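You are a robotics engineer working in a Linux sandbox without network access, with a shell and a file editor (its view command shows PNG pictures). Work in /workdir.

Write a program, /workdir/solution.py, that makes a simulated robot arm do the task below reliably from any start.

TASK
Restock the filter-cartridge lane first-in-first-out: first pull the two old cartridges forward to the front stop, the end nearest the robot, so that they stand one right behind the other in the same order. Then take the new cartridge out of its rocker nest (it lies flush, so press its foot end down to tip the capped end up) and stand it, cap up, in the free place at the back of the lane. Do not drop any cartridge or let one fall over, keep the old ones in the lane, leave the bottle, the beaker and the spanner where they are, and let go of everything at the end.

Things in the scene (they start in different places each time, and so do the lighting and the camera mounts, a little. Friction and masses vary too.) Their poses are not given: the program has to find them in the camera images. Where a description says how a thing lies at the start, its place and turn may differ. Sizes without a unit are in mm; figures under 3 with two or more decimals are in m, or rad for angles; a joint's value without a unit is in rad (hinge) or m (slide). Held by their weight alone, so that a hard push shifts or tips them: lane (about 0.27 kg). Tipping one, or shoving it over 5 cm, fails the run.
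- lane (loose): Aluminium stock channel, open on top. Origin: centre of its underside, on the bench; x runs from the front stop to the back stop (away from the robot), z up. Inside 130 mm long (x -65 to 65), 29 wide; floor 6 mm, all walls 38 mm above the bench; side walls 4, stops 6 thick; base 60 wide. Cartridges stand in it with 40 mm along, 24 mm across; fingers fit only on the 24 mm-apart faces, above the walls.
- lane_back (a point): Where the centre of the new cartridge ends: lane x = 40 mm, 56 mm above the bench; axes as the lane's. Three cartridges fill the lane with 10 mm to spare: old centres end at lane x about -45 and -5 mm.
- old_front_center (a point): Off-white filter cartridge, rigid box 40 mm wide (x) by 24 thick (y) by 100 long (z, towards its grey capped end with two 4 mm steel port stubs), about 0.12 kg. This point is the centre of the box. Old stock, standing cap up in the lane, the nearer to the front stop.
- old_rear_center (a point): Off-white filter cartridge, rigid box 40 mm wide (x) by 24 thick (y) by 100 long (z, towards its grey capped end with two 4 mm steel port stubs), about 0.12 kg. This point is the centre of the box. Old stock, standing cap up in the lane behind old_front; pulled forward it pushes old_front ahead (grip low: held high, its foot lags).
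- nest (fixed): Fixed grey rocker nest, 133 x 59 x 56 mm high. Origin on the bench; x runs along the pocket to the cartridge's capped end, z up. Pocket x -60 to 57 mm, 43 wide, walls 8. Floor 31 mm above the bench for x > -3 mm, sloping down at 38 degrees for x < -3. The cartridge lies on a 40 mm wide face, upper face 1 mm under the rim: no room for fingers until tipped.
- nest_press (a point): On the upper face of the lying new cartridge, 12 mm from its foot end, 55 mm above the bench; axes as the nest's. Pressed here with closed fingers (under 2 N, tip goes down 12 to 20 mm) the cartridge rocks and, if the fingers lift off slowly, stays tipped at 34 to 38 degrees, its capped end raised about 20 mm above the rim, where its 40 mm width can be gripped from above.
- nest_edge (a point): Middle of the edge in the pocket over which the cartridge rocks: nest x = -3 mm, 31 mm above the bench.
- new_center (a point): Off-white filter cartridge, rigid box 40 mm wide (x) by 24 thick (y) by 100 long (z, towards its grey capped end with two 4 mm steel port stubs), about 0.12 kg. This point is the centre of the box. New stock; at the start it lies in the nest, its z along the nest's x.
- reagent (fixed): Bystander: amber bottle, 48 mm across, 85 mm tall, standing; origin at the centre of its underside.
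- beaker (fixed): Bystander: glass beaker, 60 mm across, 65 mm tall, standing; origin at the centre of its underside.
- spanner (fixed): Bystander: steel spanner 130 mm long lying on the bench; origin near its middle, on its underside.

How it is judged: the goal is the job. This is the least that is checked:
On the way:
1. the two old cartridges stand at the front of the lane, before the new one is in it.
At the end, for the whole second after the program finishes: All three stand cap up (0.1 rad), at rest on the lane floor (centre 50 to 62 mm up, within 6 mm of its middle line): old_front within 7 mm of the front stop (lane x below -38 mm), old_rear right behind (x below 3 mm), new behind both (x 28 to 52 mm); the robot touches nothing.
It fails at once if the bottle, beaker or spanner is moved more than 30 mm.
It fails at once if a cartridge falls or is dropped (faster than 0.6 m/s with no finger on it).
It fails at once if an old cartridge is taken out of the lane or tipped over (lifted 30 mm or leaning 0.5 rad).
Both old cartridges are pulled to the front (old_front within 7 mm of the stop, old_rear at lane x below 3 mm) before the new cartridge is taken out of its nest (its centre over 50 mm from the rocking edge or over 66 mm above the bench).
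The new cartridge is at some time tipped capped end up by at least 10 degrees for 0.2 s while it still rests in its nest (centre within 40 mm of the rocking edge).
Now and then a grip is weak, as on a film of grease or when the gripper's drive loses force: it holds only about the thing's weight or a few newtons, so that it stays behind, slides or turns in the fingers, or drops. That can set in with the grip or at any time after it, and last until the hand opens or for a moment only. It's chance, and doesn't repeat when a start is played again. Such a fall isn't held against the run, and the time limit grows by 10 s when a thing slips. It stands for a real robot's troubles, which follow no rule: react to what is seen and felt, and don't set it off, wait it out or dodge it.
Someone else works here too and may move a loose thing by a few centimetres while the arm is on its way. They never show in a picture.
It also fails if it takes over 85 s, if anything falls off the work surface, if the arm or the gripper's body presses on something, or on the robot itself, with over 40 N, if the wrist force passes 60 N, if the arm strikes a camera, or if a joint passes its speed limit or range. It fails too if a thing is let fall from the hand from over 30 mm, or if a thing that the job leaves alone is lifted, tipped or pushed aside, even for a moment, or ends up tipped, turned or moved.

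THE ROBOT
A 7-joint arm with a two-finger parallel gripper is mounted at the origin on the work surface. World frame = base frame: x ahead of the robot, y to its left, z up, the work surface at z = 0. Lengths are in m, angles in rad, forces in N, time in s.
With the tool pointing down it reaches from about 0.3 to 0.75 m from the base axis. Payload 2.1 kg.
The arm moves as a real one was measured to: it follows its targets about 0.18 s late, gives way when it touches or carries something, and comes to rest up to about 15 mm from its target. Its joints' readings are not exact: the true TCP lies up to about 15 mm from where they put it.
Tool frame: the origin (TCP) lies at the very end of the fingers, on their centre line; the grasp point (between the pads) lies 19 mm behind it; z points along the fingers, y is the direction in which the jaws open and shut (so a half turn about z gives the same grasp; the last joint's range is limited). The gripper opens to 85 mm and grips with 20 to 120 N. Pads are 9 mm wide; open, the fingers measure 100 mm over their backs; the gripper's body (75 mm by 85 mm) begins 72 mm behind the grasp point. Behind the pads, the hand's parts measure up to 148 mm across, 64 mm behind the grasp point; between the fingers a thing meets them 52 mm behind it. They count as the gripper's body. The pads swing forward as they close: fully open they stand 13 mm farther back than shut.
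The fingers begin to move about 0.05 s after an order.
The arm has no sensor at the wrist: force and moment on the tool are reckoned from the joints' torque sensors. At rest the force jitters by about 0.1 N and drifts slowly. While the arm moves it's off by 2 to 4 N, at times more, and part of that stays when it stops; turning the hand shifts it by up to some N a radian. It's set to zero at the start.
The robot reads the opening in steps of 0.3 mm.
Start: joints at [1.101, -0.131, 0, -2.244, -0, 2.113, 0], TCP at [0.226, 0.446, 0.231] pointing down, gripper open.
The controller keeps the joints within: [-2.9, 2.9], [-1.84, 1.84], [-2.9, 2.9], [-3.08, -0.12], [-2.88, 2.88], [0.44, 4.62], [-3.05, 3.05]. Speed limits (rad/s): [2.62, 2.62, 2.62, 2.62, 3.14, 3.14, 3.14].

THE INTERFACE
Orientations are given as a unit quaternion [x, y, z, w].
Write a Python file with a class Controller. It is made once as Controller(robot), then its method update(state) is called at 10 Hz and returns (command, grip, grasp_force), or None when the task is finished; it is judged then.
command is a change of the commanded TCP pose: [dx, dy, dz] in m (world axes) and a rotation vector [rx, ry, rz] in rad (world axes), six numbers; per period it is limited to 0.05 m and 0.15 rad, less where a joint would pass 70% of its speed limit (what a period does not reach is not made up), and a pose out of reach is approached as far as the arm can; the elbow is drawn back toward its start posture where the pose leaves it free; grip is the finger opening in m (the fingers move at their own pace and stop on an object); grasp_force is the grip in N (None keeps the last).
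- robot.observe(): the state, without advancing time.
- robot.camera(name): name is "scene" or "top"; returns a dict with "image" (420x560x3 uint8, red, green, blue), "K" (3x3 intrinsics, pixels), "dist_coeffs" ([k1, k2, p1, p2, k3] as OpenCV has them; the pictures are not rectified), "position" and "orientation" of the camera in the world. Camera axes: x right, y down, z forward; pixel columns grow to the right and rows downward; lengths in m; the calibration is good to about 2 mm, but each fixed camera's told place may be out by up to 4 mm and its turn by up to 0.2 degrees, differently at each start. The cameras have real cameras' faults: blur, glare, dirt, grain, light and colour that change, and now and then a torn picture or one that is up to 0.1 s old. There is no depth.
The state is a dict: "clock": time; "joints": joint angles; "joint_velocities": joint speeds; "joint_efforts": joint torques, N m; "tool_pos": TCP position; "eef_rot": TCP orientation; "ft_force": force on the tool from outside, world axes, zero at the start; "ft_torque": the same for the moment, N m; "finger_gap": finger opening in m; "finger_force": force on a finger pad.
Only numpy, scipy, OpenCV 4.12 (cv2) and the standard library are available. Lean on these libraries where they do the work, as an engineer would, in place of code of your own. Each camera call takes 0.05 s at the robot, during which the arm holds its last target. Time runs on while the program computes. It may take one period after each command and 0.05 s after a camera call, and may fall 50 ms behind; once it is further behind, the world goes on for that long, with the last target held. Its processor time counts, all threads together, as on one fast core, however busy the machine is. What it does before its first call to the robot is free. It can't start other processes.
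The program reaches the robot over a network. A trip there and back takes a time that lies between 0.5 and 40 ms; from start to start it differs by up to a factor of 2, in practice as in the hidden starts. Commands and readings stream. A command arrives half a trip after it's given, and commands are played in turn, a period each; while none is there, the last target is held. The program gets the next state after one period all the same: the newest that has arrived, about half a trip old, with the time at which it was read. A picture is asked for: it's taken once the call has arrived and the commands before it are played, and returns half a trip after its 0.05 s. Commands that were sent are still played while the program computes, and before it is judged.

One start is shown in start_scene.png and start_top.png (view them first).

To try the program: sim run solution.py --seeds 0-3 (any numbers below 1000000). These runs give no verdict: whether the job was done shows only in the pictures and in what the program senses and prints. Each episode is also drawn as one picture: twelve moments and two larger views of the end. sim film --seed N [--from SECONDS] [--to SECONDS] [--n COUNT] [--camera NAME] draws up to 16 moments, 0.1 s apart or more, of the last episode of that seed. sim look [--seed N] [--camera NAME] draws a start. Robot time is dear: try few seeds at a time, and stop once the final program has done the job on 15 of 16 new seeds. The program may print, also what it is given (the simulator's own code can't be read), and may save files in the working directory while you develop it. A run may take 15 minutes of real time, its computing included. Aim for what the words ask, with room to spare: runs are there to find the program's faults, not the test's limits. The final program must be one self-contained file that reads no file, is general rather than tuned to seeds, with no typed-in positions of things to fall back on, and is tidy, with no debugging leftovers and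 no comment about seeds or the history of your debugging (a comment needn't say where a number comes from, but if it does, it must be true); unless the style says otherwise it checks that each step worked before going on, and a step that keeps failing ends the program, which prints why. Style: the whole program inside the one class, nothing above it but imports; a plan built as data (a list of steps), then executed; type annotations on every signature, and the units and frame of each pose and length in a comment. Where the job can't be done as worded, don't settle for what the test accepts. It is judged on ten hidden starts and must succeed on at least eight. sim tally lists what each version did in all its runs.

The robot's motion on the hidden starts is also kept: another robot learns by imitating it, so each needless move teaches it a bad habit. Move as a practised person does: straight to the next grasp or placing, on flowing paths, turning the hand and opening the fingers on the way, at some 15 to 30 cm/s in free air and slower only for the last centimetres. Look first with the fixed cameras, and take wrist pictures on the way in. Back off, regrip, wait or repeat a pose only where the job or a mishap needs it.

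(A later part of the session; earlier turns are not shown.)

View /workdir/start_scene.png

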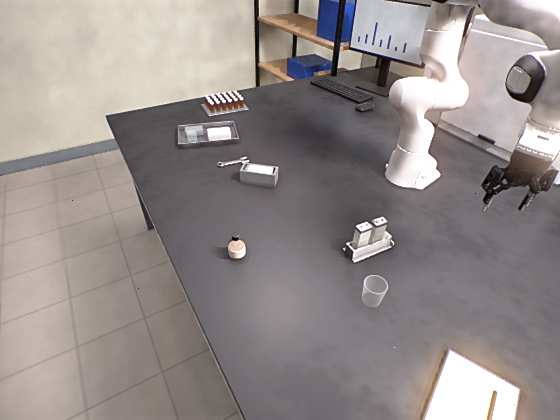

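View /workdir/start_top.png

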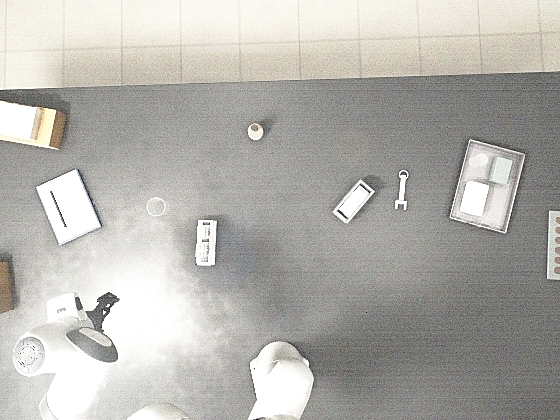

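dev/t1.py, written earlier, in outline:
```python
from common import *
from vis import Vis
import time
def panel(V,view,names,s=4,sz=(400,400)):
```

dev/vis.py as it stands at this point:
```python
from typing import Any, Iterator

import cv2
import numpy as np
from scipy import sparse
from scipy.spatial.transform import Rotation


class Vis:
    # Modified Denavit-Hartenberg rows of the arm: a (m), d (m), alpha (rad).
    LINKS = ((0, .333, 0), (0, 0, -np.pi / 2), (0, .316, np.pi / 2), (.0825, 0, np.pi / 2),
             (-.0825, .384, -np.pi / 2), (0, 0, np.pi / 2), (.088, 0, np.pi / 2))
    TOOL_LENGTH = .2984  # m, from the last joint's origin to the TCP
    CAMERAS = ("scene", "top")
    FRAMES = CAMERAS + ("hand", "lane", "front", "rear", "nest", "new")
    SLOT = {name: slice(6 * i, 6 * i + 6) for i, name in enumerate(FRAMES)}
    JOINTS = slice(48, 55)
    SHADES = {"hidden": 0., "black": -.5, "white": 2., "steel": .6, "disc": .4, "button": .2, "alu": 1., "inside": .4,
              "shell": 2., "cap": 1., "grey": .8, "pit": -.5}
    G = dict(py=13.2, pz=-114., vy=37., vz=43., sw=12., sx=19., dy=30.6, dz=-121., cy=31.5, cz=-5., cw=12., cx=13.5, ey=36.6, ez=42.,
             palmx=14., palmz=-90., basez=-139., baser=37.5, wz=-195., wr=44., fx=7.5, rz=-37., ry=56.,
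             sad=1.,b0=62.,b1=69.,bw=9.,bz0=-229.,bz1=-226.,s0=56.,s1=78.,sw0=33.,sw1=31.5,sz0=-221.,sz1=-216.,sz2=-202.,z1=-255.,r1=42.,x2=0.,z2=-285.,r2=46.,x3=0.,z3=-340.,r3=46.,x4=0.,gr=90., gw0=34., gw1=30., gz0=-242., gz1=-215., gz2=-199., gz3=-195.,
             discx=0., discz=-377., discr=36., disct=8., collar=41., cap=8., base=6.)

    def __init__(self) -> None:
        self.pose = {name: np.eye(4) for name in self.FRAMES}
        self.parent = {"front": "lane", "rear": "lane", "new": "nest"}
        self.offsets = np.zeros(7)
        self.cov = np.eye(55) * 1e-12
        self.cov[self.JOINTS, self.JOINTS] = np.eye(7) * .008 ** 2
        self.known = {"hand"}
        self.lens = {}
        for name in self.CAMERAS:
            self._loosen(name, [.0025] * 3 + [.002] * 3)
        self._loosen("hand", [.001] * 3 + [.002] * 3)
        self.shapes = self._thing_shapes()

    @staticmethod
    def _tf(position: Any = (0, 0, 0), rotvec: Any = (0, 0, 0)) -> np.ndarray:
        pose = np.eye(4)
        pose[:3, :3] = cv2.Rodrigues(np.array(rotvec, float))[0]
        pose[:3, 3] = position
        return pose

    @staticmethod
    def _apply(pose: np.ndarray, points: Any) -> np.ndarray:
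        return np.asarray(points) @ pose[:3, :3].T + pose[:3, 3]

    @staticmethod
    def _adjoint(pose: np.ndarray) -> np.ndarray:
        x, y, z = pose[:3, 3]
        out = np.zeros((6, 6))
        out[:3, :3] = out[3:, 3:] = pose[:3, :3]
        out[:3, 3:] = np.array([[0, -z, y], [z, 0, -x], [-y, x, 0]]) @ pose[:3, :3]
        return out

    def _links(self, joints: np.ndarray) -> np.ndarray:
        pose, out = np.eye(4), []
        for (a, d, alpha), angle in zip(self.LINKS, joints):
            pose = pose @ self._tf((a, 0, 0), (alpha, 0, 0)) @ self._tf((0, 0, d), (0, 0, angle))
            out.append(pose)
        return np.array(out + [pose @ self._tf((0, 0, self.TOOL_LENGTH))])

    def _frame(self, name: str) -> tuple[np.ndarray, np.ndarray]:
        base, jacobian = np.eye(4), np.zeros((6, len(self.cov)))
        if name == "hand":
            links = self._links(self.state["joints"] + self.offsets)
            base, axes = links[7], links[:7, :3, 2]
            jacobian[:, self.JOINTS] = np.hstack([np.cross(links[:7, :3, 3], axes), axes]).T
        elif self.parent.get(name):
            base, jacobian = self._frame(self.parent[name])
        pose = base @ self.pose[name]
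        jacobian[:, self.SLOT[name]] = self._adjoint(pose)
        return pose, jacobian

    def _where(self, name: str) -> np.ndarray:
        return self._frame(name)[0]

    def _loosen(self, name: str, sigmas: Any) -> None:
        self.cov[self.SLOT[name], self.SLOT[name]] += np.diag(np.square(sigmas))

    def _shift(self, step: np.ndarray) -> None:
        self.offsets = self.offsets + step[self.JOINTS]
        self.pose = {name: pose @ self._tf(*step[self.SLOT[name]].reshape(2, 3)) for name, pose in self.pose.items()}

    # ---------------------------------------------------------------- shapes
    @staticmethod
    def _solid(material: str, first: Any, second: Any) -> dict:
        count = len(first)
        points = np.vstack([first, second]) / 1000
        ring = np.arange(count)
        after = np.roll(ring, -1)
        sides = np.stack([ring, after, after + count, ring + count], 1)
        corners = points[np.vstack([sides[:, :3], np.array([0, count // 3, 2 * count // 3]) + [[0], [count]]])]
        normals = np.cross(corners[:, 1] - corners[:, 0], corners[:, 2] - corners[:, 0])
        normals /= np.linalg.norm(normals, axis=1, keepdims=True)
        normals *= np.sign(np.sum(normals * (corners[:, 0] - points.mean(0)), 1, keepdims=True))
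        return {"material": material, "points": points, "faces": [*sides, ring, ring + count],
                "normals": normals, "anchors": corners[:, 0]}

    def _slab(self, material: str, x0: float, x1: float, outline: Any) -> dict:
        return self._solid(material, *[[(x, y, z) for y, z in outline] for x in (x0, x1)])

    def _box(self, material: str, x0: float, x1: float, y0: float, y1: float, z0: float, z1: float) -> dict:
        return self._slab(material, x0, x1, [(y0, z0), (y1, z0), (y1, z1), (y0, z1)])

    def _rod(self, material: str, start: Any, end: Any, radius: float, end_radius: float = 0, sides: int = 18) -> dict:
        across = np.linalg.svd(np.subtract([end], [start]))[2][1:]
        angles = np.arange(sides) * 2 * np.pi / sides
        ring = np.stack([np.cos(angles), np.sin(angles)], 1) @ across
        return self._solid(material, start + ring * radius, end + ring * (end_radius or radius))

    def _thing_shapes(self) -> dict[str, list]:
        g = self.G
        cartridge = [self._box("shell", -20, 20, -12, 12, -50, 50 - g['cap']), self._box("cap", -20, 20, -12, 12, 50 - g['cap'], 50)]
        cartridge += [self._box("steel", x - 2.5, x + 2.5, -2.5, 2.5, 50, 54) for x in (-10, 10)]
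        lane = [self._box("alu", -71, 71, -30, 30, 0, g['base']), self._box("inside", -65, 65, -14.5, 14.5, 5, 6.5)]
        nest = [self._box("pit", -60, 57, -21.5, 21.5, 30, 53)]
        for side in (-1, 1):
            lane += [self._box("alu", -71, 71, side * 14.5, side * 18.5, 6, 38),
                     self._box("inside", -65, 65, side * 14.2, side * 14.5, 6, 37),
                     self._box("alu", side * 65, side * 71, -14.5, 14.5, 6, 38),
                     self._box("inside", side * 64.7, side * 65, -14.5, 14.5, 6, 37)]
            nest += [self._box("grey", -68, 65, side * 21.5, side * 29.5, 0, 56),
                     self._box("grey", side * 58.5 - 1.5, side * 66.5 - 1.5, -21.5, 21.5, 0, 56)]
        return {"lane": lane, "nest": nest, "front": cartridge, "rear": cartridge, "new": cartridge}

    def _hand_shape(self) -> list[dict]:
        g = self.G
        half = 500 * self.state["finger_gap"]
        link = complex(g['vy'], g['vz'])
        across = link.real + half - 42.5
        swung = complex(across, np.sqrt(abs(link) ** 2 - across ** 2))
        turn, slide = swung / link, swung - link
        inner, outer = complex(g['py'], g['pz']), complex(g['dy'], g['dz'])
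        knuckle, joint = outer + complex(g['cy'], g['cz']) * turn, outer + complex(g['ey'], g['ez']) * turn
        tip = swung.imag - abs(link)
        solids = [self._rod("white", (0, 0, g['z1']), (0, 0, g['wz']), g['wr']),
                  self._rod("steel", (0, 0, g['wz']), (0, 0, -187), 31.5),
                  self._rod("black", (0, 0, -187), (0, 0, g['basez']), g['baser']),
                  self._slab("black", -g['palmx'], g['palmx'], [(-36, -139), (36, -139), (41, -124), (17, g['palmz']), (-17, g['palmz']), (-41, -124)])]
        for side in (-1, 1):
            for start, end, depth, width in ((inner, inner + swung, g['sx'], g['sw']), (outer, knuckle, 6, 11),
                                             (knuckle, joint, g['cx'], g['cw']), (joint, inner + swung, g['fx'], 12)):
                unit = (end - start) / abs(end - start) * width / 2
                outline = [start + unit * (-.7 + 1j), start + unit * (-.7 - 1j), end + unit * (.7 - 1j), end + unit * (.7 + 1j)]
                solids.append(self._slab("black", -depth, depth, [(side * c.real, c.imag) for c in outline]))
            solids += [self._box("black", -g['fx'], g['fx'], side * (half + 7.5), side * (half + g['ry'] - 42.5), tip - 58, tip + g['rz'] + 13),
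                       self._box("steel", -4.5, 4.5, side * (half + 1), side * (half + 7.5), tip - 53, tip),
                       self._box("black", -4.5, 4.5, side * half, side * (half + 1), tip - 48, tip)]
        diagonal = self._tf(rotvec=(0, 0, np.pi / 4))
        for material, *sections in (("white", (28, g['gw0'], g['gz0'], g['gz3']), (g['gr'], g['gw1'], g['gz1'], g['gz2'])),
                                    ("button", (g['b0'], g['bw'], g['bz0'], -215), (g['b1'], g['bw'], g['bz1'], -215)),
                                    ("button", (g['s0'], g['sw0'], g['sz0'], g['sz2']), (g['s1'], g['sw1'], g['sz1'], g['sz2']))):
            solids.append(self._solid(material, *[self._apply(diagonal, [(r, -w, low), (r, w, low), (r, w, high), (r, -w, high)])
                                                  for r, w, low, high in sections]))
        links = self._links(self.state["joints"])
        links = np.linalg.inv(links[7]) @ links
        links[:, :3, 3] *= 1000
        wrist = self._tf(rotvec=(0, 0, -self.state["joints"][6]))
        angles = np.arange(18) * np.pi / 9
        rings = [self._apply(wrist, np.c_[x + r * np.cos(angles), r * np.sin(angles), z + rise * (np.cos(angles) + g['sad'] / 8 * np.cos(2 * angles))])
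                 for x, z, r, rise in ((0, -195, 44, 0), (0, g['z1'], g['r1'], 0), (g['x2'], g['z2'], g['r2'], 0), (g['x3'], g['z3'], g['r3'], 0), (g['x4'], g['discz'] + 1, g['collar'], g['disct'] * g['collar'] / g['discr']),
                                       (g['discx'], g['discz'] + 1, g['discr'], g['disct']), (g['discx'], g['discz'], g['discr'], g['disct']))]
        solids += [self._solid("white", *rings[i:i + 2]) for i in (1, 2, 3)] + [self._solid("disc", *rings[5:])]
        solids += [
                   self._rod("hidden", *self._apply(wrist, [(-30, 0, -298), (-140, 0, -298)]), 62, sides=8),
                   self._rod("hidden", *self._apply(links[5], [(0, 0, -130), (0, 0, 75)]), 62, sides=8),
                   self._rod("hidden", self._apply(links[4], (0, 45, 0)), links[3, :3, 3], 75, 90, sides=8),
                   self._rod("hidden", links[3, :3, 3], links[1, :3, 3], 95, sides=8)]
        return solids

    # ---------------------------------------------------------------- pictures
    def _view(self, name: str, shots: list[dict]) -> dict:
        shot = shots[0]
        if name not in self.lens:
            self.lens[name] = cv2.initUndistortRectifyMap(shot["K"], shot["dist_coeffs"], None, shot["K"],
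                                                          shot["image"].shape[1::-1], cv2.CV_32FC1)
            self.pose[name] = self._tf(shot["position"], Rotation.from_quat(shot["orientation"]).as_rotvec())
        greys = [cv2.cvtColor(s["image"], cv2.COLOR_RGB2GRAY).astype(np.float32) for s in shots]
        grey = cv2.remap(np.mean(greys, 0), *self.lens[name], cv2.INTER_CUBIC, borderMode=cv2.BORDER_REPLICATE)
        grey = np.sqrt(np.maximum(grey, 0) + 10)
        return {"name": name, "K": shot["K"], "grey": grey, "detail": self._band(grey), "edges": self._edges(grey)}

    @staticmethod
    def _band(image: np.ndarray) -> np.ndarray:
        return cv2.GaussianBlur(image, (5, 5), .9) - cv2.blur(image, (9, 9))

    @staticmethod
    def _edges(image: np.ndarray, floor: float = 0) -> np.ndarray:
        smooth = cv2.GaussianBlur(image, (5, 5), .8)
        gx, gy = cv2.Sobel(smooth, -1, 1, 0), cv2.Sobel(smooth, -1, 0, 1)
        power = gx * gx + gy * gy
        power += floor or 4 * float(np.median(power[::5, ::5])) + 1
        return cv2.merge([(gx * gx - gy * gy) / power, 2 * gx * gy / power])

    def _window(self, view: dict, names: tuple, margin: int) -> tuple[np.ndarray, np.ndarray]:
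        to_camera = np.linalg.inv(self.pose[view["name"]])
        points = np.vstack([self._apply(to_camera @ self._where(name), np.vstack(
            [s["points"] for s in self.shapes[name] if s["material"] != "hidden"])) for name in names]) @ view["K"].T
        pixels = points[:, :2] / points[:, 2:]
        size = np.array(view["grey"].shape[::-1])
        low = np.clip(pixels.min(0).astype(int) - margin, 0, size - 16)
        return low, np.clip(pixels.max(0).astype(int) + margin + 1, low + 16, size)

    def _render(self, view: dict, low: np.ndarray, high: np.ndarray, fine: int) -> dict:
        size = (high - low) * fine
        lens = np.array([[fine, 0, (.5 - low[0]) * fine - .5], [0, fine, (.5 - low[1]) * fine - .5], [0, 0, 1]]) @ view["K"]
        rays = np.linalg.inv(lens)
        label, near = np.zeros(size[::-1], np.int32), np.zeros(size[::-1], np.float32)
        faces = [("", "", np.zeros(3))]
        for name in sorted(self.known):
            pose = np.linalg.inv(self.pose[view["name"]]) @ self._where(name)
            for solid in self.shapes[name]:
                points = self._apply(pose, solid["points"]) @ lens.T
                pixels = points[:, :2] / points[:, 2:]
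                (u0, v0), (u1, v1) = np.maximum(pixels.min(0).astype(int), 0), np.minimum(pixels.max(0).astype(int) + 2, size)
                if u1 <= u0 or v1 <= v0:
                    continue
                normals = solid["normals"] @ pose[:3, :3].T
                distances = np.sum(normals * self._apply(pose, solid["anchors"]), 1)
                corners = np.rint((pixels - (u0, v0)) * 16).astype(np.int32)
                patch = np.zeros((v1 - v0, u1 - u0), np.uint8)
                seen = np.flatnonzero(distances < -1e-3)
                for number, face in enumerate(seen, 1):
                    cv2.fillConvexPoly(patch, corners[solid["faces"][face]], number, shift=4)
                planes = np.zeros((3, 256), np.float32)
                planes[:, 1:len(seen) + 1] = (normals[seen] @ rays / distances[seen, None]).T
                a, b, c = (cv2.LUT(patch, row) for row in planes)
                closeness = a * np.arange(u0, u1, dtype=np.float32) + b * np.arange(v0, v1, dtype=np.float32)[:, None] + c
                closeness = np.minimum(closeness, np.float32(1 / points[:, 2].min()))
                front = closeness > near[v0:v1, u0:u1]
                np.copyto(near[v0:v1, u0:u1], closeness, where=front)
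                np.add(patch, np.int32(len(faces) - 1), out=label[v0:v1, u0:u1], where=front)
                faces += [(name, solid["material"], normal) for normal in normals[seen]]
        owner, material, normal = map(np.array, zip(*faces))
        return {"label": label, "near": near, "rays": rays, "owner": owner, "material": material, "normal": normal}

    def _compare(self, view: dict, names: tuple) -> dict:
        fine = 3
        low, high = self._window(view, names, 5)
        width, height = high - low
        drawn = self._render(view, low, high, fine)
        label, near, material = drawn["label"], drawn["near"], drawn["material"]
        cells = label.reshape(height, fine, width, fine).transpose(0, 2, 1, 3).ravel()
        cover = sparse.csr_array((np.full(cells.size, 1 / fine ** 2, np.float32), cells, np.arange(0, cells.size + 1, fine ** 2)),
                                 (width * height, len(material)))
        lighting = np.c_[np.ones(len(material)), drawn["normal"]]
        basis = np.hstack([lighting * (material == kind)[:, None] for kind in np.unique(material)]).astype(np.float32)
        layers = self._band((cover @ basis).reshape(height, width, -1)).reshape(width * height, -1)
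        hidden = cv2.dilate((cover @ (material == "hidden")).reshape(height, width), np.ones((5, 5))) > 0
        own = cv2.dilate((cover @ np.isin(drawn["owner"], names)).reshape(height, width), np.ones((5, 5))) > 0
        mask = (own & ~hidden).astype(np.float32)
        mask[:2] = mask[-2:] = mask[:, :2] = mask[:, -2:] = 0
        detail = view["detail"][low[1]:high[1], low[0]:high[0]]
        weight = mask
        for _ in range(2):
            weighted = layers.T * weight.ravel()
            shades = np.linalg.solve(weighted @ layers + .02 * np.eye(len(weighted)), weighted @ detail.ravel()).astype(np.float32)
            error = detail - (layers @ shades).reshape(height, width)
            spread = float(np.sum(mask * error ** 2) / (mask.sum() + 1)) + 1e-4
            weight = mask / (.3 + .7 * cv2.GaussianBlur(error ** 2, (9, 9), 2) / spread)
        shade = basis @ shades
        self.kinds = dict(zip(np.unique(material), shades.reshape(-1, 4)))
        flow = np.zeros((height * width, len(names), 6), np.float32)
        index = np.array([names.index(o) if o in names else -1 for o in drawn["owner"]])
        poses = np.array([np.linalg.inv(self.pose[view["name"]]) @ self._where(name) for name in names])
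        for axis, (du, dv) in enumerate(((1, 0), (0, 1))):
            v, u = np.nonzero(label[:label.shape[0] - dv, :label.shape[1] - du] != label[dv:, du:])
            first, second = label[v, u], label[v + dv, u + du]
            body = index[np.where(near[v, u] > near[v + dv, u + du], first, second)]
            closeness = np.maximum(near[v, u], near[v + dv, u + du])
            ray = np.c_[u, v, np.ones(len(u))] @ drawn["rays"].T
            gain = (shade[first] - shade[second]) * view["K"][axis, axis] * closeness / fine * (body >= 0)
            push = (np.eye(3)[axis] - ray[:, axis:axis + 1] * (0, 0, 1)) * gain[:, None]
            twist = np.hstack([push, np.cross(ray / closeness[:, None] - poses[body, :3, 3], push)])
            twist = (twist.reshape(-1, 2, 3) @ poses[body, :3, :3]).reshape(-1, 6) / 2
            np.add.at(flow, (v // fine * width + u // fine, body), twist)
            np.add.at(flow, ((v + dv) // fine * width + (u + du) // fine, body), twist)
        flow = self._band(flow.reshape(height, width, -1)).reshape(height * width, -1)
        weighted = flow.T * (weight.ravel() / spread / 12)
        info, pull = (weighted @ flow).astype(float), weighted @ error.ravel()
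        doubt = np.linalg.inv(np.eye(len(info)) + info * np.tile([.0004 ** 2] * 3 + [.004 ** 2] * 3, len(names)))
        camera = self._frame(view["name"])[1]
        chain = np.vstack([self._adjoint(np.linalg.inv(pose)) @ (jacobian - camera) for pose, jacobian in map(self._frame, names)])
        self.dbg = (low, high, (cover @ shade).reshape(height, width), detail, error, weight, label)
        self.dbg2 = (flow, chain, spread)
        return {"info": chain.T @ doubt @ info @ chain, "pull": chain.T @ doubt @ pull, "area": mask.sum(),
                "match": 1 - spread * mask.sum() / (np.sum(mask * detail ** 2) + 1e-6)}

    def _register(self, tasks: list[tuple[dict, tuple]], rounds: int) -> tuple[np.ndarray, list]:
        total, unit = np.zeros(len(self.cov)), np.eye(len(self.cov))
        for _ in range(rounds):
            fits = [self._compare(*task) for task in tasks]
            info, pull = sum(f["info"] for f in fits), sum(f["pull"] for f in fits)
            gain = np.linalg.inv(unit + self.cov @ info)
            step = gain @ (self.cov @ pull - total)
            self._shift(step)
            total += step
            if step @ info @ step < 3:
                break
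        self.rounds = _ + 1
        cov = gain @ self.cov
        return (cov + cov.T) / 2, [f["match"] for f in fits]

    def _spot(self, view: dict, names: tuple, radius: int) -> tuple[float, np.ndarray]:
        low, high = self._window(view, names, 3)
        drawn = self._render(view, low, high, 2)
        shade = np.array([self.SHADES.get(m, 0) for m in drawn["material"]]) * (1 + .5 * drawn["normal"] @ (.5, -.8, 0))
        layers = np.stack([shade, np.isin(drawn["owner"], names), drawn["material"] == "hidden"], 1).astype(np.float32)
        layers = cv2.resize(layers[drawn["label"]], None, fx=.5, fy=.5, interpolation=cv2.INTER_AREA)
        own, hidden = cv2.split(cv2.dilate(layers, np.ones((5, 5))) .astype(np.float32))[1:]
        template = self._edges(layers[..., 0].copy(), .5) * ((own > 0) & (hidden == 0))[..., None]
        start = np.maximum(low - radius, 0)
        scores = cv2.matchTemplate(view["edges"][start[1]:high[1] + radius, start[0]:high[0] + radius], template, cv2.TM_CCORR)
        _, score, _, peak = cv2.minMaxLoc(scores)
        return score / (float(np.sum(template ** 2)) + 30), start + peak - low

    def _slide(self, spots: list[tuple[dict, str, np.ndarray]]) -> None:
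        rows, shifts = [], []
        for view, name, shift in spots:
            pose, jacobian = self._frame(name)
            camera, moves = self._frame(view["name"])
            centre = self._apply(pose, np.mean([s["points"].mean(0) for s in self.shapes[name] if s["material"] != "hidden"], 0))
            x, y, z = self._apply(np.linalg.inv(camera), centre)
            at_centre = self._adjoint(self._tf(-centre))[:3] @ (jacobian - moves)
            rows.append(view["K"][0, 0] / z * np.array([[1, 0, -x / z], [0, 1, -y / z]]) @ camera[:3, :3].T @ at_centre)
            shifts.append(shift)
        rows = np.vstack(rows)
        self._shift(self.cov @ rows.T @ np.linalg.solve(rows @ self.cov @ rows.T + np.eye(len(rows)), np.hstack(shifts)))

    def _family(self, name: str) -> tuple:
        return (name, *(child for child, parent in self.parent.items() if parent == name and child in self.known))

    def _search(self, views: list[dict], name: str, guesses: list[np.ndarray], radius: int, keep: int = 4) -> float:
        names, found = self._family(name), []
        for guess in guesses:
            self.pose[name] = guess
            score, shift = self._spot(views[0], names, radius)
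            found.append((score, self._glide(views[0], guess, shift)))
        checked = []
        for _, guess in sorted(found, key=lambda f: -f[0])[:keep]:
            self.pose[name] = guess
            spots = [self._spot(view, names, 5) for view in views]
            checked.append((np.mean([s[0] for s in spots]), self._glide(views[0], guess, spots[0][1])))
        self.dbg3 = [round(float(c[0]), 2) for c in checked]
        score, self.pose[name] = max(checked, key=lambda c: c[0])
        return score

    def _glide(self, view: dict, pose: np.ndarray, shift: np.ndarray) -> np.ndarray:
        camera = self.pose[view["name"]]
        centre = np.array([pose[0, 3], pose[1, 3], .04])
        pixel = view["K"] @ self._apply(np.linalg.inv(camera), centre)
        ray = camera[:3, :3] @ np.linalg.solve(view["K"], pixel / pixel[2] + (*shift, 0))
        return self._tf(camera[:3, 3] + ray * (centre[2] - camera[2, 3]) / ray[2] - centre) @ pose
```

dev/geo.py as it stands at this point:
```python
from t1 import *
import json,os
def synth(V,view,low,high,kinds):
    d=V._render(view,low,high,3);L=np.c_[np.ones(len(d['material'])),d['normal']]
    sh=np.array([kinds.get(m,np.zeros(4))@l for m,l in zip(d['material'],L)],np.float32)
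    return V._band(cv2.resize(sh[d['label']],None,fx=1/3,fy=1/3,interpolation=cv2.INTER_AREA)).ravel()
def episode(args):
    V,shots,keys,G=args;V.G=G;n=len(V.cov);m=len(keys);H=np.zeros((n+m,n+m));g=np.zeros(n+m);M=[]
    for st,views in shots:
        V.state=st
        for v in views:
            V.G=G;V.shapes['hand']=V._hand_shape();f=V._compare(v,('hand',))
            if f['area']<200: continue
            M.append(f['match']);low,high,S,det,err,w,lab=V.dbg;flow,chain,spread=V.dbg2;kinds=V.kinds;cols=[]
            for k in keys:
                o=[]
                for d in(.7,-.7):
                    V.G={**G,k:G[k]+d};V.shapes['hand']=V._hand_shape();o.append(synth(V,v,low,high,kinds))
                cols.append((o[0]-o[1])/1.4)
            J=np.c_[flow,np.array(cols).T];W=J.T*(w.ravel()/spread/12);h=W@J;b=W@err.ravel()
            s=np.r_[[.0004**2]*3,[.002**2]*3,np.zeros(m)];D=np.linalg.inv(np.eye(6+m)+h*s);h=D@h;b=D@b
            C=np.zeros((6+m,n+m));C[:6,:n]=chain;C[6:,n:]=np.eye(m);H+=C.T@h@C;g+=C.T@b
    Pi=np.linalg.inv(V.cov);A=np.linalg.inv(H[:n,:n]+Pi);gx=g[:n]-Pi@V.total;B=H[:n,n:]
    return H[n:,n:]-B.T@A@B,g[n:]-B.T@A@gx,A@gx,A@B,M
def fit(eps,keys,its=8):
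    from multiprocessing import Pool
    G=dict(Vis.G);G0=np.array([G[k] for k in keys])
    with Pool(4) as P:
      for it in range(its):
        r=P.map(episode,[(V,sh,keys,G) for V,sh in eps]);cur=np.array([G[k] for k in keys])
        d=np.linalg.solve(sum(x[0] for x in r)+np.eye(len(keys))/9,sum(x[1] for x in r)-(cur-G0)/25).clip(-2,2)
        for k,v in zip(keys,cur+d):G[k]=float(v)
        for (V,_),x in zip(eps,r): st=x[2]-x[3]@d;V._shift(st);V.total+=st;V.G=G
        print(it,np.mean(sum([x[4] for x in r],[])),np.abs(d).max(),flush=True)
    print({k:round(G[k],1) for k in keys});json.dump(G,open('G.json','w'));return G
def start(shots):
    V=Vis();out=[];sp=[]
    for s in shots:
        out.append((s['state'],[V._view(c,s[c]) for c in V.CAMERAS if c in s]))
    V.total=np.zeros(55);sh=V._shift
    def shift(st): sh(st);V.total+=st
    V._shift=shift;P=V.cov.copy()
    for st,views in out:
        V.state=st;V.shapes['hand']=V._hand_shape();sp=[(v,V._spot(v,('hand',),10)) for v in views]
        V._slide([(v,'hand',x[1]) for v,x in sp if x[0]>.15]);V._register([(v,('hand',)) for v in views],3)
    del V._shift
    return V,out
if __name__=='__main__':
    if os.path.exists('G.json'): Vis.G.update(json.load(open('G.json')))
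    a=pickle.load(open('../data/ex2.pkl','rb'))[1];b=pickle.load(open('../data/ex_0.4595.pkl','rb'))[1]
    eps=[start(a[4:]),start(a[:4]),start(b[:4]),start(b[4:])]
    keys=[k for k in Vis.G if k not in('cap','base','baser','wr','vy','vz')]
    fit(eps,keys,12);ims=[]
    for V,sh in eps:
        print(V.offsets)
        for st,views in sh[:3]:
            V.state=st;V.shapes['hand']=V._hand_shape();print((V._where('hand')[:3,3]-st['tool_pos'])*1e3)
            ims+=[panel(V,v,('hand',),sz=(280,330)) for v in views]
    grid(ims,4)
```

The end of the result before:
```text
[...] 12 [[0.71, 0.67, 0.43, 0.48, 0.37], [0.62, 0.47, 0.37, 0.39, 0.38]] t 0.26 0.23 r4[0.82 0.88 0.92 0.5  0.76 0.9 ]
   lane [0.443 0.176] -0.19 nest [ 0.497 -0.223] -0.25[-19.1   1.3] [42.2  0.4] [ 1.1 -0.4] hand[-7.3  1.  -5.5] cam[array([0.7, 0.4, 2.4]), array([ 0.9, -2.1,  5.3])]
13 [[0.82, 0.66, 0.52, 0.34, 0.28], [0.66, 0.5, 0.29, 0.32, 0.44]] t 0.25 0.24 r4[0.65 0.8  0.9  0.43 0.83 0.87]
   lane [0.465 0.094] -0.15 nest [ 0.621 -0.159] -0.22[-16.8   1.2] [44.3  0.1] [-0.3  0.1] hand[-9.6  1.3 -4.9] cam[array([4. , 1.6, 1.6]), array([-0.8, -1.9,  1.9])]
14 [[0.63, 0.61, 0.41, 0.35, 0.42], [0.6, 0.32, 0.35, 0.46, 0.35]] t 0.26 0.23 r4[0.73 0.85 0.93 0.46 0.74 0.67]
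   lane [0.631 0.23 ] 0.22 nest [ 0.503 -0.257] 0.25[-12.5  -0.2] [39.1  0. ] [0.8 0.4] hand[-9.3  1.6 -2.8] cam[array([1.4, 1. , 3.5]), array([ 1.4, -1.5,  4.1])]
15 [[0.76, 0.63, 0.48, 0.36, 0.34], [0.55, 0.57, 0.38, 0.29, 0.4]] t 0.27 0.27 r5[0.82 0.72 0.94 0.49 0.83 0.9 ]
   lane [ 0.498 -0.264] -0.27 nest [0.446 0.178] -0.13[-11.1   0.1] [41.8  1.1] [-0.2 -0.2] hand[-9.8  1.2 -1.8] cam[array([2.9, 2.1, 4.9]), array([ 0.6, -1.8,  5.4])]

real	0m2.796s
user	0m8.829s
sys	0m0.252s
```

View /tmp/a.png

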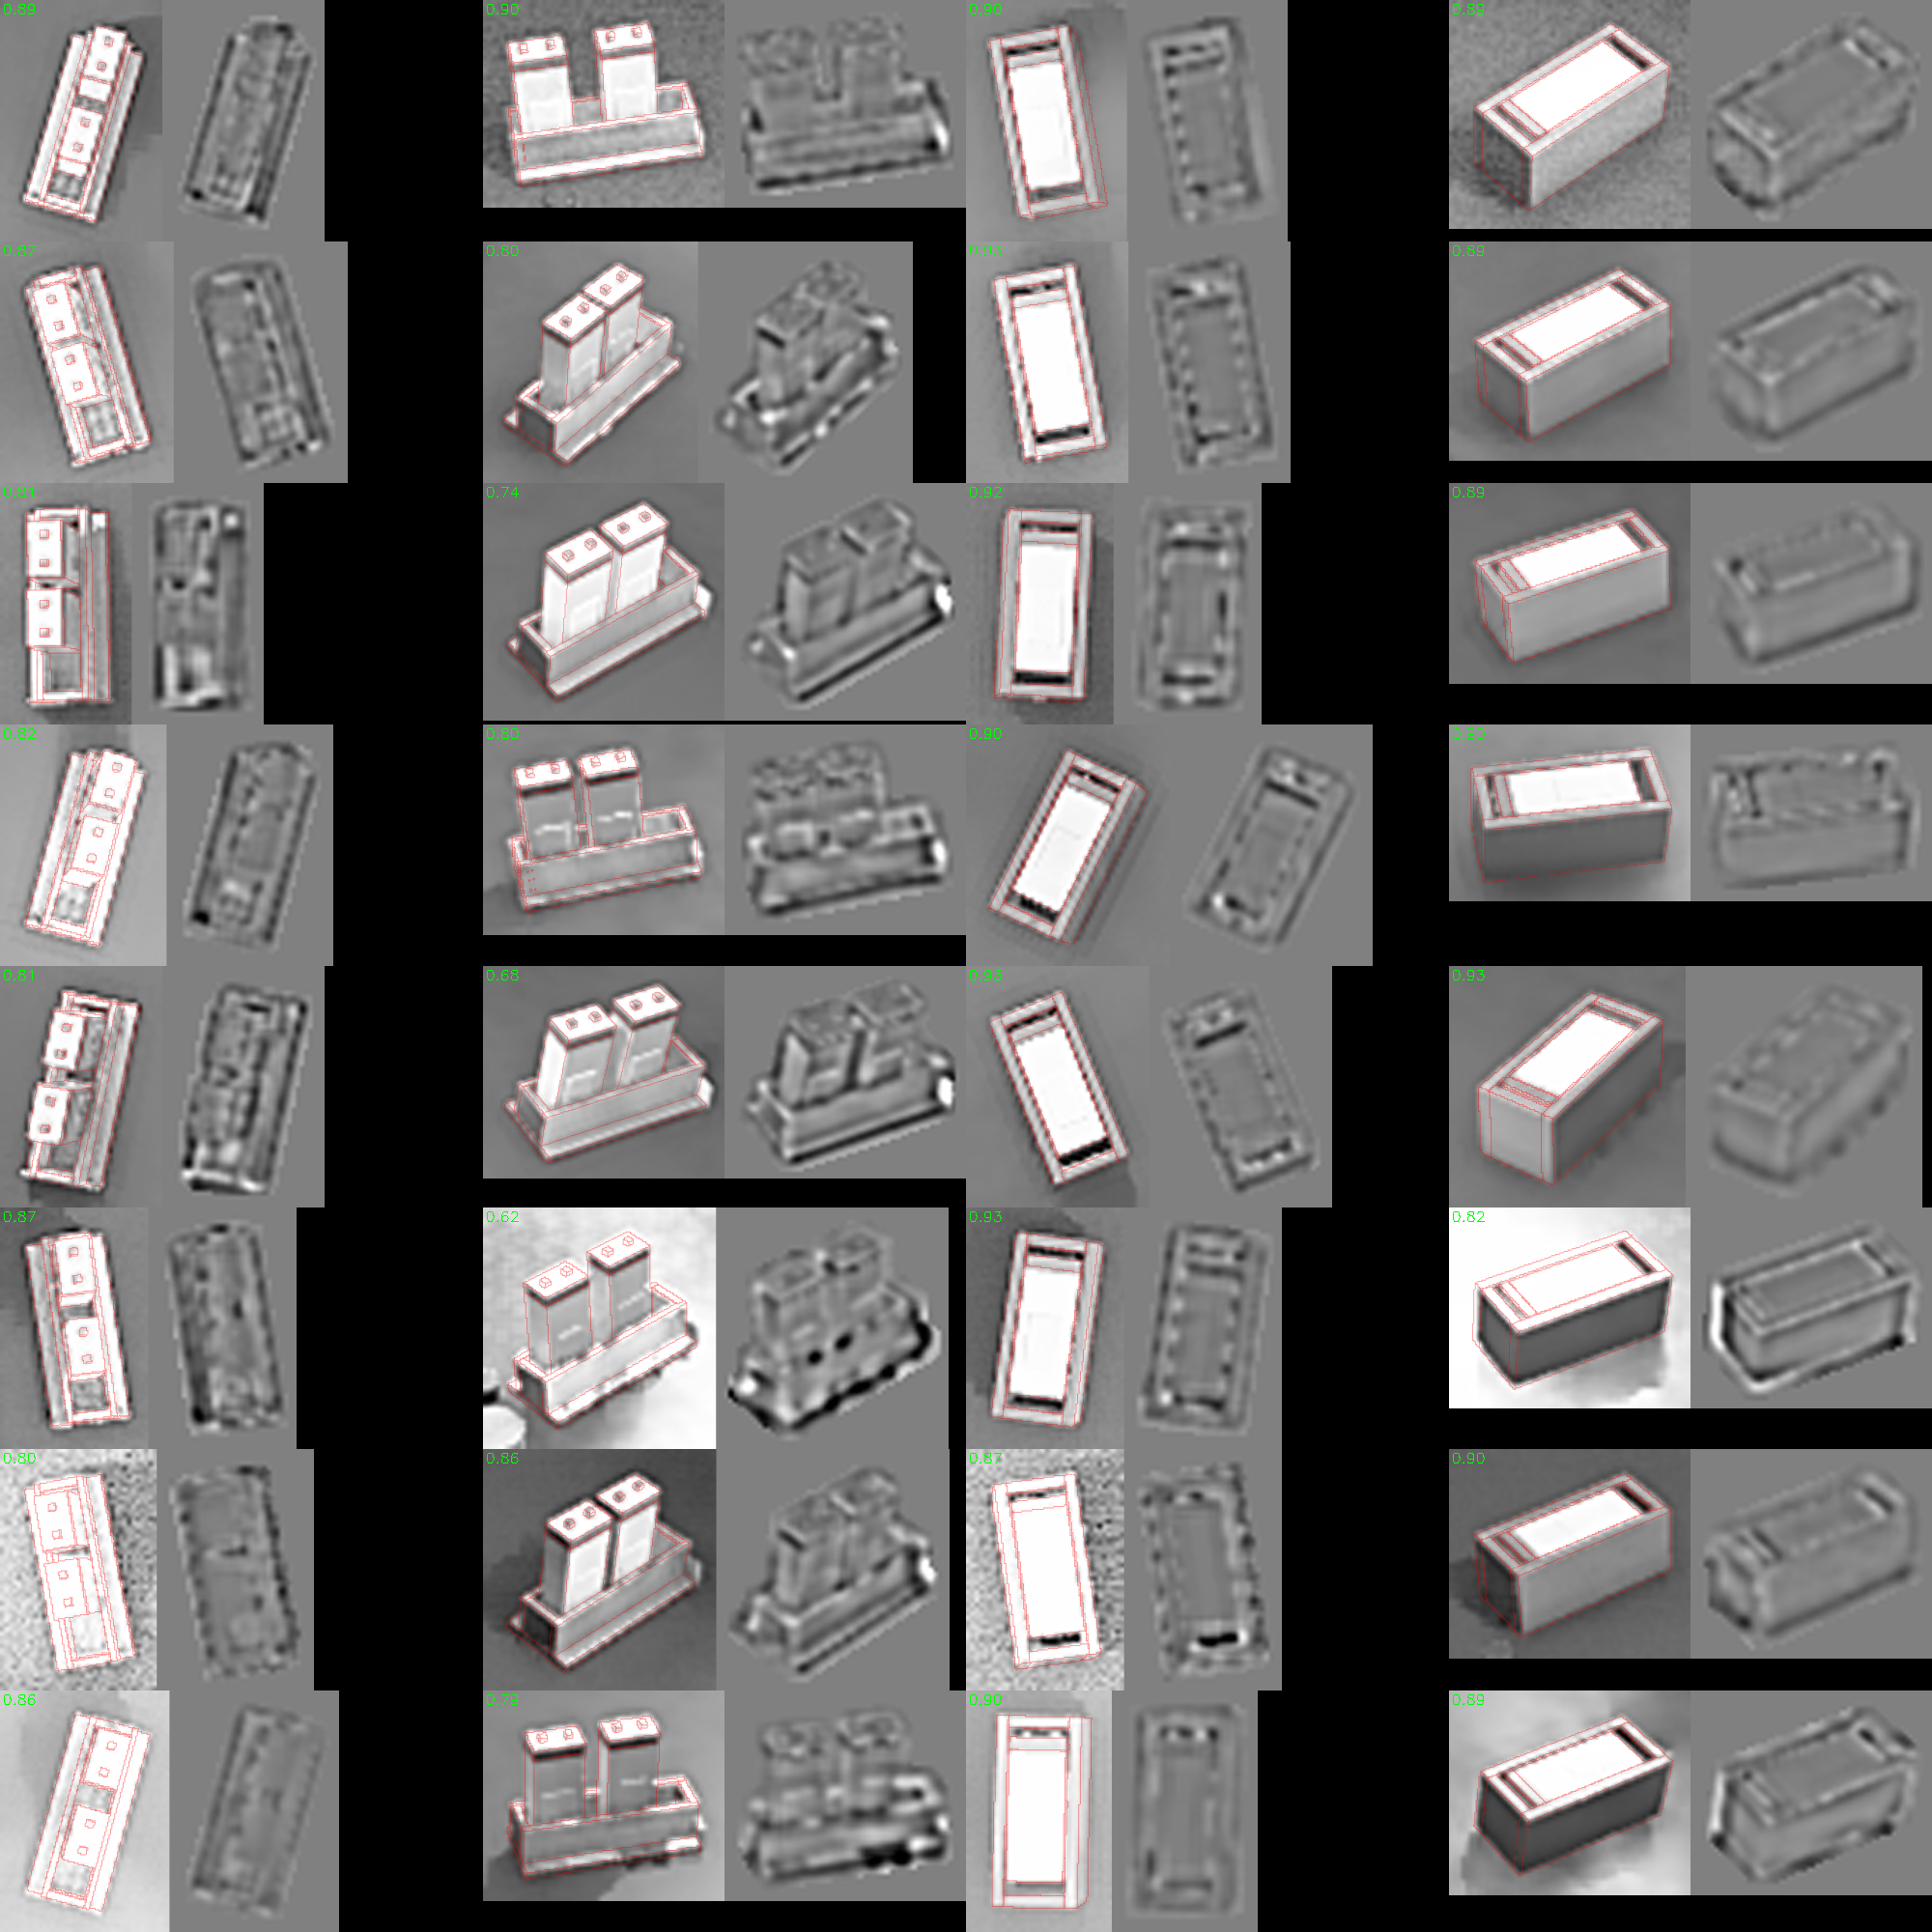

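```bash
cd /workdir/dev; python3 - <<'E'
s=open('vis.py').read()
s=s.replace("corners = np.rint((pixels - (u0, v0)) * 16)","corners = np.rint((pixels - .4 * np.sign(pixels - pixels.mean(0)) - (u0, v0)) * 16)")
s=s.replace("        nest = [self._box(\"pit\"","        lane.append(self._box('tag', g['t0'], -71, -g['tw'], g['tw'], g['tz0'], g['tz1']))\n        nest = [self._box(\"pit\"").replace("sad=1.,","sad=1.,t0=-73.,tw=30.,tz0=2.,tz1=20.,").replace('"cap": 1.,','"cap": 1., "tag": 2.,')
open('vis.py','w').write(s)
s=open('geo.py').read()
s=s.replace("        for v in views:\n            V.G=G;V.shapes['hand']=V._hand_shape();f=V._compare(v,('hand',))","        for v,names in [(v,V._family(n)) for v in views for n in V.roots]:\n            V.G=G;V.shapes=V._thing_shapes();V.shapes['hand']=V._hand_shape();f=V._compare(v,names)")
s=s.replace("            for k in keys:\n                o=[]","            for k in keys:\n                if (k in TH)==(names[0]=='hand'): cols.append(np.zeros(err.size));continue\n                o=[]")
s=s.replace("V.shapes['hand']=V._hand_shape();o.append","V.shapes.update(V._thing_shapes() if k in TH else {'hand':V._hand_shape()});o.append")
s=s.replace("s=np.r_[[.0004**2]*3,[.002**2]*3,np.zeros(m)];D=np.linalg.inv(np.eye(6+m)+h*s)","b6=6*len(names);s=np.r_[np.tile([.0004**2]*3+[.002**2]*3,len(names)),np.zeros(m)];D=np.linalg.inv(np.eye(b6+m)+h*s)")
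s=s.replace("C=np.zeros((6+m,n+m));C[:6,:n]=chain;C[6:,n:]","C=np.zeros((b6+m,n+m));C[:b6,:n]=chain;C[b6:,n:]")
s=s.replace("def synth","TH=('cap','base','t0','tw','tz0','tz1')\ndef synth").replace("V=Vis();out=[]","V=Vis();V.roots=['hand'];out=[]")
s=s[:s.index("if __name__")]+'''
def start2(d,extra=[]):
    V=Vis();V.roots=['hand','lane','nest'];V.state=d['state'];V.shapes['hand']=V._hand_shape()
    views=[V._view(c,d[c]) for c in('top','scene')]
    V.pose['new']=V._tf((0,0,.043),(0,np.pi/2,0))@V._tf(rotvec=(0,0,np.pi/2))
    V.pose['front']=V._tf((-.015,0,.056));V.pose['rear']=V._tf((.037,0,.056))
    for name,kids in(('nest',['new']),('lane',['front','rear'])):
        V.known|={name,*kids}
        V._search(views,name,[V._tf((.53,y,0),(0,0,a)) for y in(-.17,.17) for a in np.arange(-.9,.91,.18)],70,5)
        V._loosen(name,[.02,.02,0,0,0,.2])
    V._loosen('new',[.001,0,.003,0,0,0])
    for k in('front','rear'):V._loosen(k,[.02,.0012,0,0,0,.03])
    V.total=np.zeros(55);sh=V._shift
    def shift(st): sh(st);V.total+=st
    V._shift=shift
    V._slide([(v,n,V._spot(v,V._family(n),10 if n=='hand' else 5)[1]) for v in views for n in V.roots])
    V._register([(v,V._family(n)) for v in views for n in V.roots],10)
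    del V._shift
    return V,[(d['state'],views)]
if __name__=='__main__':
    Vis.G.update(json.load(open('G.json')))
    a=pickle.load(open('../data/ex2.pkl','rb'))[1];b=pickle.load(open('../data/ex_0.4595.pkl','rb'))[1]
    eps=[start(a[4:]),start(a[:4]),start(b[:4]),start(b[4:])]+[start2(load(i)) for i in (0,2,3,4,7,10,12,15)]
    keys=[k for k in Vis.G if k not in('base','baser','wr','vy','vz')]
    fit(eps,keys,10)
    for V,sh in eps: print(V.offsets,V.total[:12]*1e3)
'''
open('geo.py','w').write(s)
E
export OMP_NUM_THREADS=1 OPENBLAS_NUM_THREADS=1; time python3 geo.py
python3 - <<'E'
from t1 import *
ims=[];dif=[]
for i in range(16):
    d=load(i);V=Vis()
    for c in('top','scene'):
        D=[V._view(c,[s])['detail'] for s in d[c]]
        e=[np.abs(cv2.GaussianBlur(D[k]-D[k-1],(0,0),1.2)) for k in range(3)]
        dif.append((max((x>.4).mean() for x in e),i,c))
    v=V._view('top',d['top'][:2]);a=np.abs(cv2.GaussianBlur(v['detail'],(0,0),1))
    busy=a>max(.2,6*np.median(a));im=d['top'][0]['image'][...,::-1].copy();im[busy]=(0,0,255);ims.append(im[80:320,100:460])
grid(ims,4);print(sorted(dif)[-6:])
E
```

View /tmp/a.png

```text
0 0.6978817 0.8582942442337539
1 0.7283323 1.6660943562564616
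2 0.74355084 1.1080784038798297
3 0.75078416 0.377253696985205
4 0.7543842 0.3121671000758595
5 0.7562806 0.5036871324886435
6 0.7559977 0.47732303448001245
7 0.75596076 0.4416894044471861
8 0.75619125 0.36882078528778817
9 0.7560501 0.43277922059574647
{'py': 12.9, 'pz': -118.5, 'sw': 12.1, 'sx': 12.4, 'dy': 30.6, 'dz': -123.7, 'cy': 31.2, 'cz': -2.8, 'cw': 11.6, 'cx': 11.9, 'ey': 36.4, 'ez': 42.8, 'palmx': 8.7, 'palmz': -89.8, 'basez': -137.5, 'wz': -198.6, 'fx': 6.8, 'rz': -36.7, 'ry': 55.6, 'sad': 0.8, 't0': -73.2, 'tw': 31.4, 'tz0': 4.2, 'tz1': 21.2, 'b0': 54.7, 'b1': 62.2, 'bw': 9.8, 'bz0': -230.1, 'bz1': -227.3, 's0': 46.9, 's1': 73.9, 'sw0': 34.0, 'sw1': 32.0, 'sz0': -227.4, 'sz1': -220.1, 'sz2': -203.7, 'z1': -255.9, 'r1': 43.1, 'x2': -0.4, 'z2': -289.8, 'r2': 45.3, 'x3': 1.0, 'z3': -337.2, 'r3': 42.5, 'x4': 0.6, 'gr': 86.7, 'gw0': 35.9, 'gw1': 30.0, 'gz0': -237.1, 'gz1': -218.4, 'gz2': -202.2, 'gz3': -200.0, 'discx': 0.8, 'discz': -368.9, 'discr': 34.6, 'disct': 7.7, 'collar': 37.1, 'cap': 9.3}
[ 0.0057  0.0014  0.0086 -0.0045  0.0155 -0.009   0.0158] [-0.2999 -0.5922  0.6889  0.0887 -0.2842  0.4057 -1.085  -1.2994  0.9053  0.7757  0.1868  0.1615]
[-0.0004  0.0015  0.0126 -0.0109  0.0111 -0.0026  0.014 ] [ 0.2701  0.6469  1.7868 -0.1423 -2.9891  0.8036 -0.1781 -1.2921 -1.4053 -0.2933 -0.333   1.7906]
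[ 0.0001  0.0041  0.0103 -0.0097  0.013  -0.0057  0.0067] [ 0.9494 -0.2331  0.2092  1.4538 -1.2223 -0.0637  3.187  -1.5726 -0.1734  1.3698  3.6156  0.3738]
[ 0.0024  0.0071  0.0112 -0.0041  0.016  -0.0067  0.0067] [ 0.0221 -1.2745  1.6322  0.9384 -1.397   0.1554  2.7794 -2.7959  0.6987  1.184   3.3801 -0.5462]
[ 0.0038  0.0002  0.0026 -0.0027  0.0129 -0.0099  0.0054] [-2.1502  1.7901 -2.5532 -1.1155 -3.1443  0.8149  1.8872  1.4    -1.8993 -0.5401  0.7601  0.9025]
[ 0.0035  0.0034  0.0033 -0.0045  0.0082 -0.0029  0.0082] [-3.0545 -0.8922 -2.6689  2.3695 -1.5321 -0.2042  0.3803  1.1033  0.7426 -0.7637 -0.2425 -0.3598]
[ 0.0026  0.0029  0.0024 -0.0051  0.0067 -0.0039  0.007 ] [-1.3676 -0.7125 -0.9668  0.0199 -1.5552 -0.2393 -0.2004 -0.6666 -1.0795  1.5729 -0.1466  0.7035]
[ 0.0048  0.004   0.0033 -0.0028  0.013  -0.0083  0.0031] [-0.1863  1.1799  2.5893 -0.7289 -0.8145  1.9028 -0.1183 -1.9707 -3.5217  1.4808 -0.5079 -0.715 ]
[ 0.0028  0.001   0.003  -0.0077  0.0081 -0.0044  0.0115] [-1.5468 -0.1558 -0.851  -0.4611 -4.2599  0.5707 -0.8629 -1.9894 -3.1623  1.5338  1.3676  2.4261]
[ 0.0034  0.0048  0.003  -0.0025  0.0104 -0.0055  0.0092] [-1.4187 -1.2336 -0.6335  0.3172 -1.6867 -0.1173  0.8596 -0.9192 -4.7913  1.1783  0.4417  0.2005]
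[ 0.0033  0.0077  0.0031 -0.0032  0.0089 -0.0015  0.0094] [-0.6351 -1.7041 -0.7838 -0.6288 -0.9306 -0.3347  1.537  -1.4675 -3.466   0.8407  1.277  -0.0135]
[ 0.0038  0.0014  0.0032 -0.0045  0.0134 -0.005   0.0122] [-1.292  -1.1965 -3.3758  0.9509 -1.771  -0.7463  1.4818 -1.1327 -1.1823  0.688   1.0923  1.2359]
[(np.float64(0.004719387755102041), 0, 'scene'), (np.float64(0.005072278911564626), 2, 'top'), (np.float64(0.011577380952380952), 6, 'top'), (np.float64(0.015250850340136055), 14, 'scene'), (np.float64(0.02241496598639456), 5, 'scene'), (np.float64(0.03494897959183674), 9, 'top')]

real	1m48.161s
user	6m14.967s
sys	0m4.700s
```

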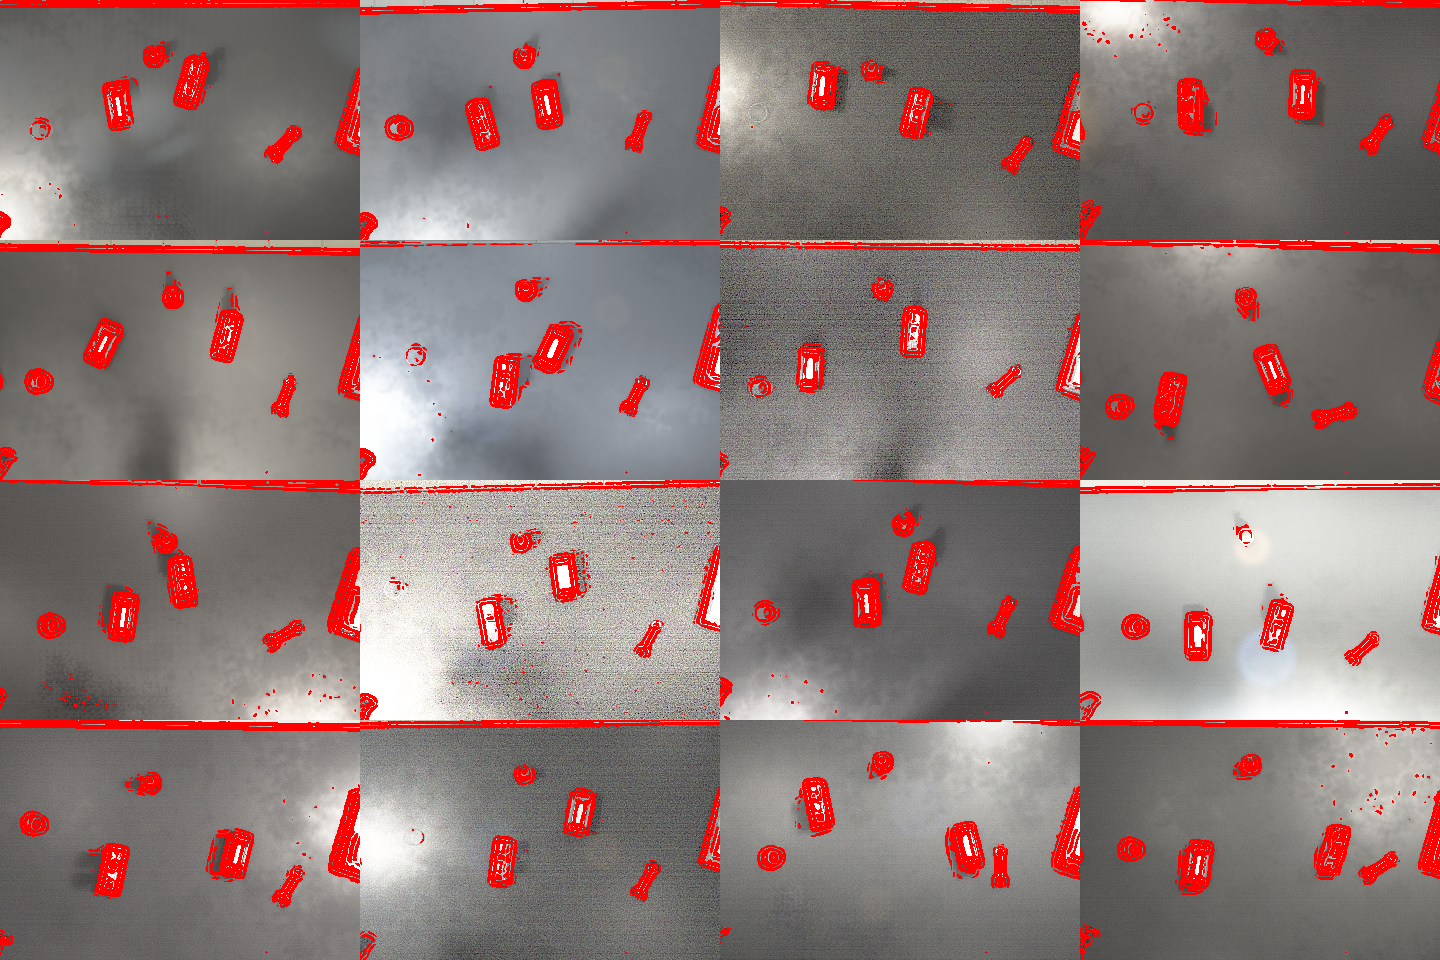

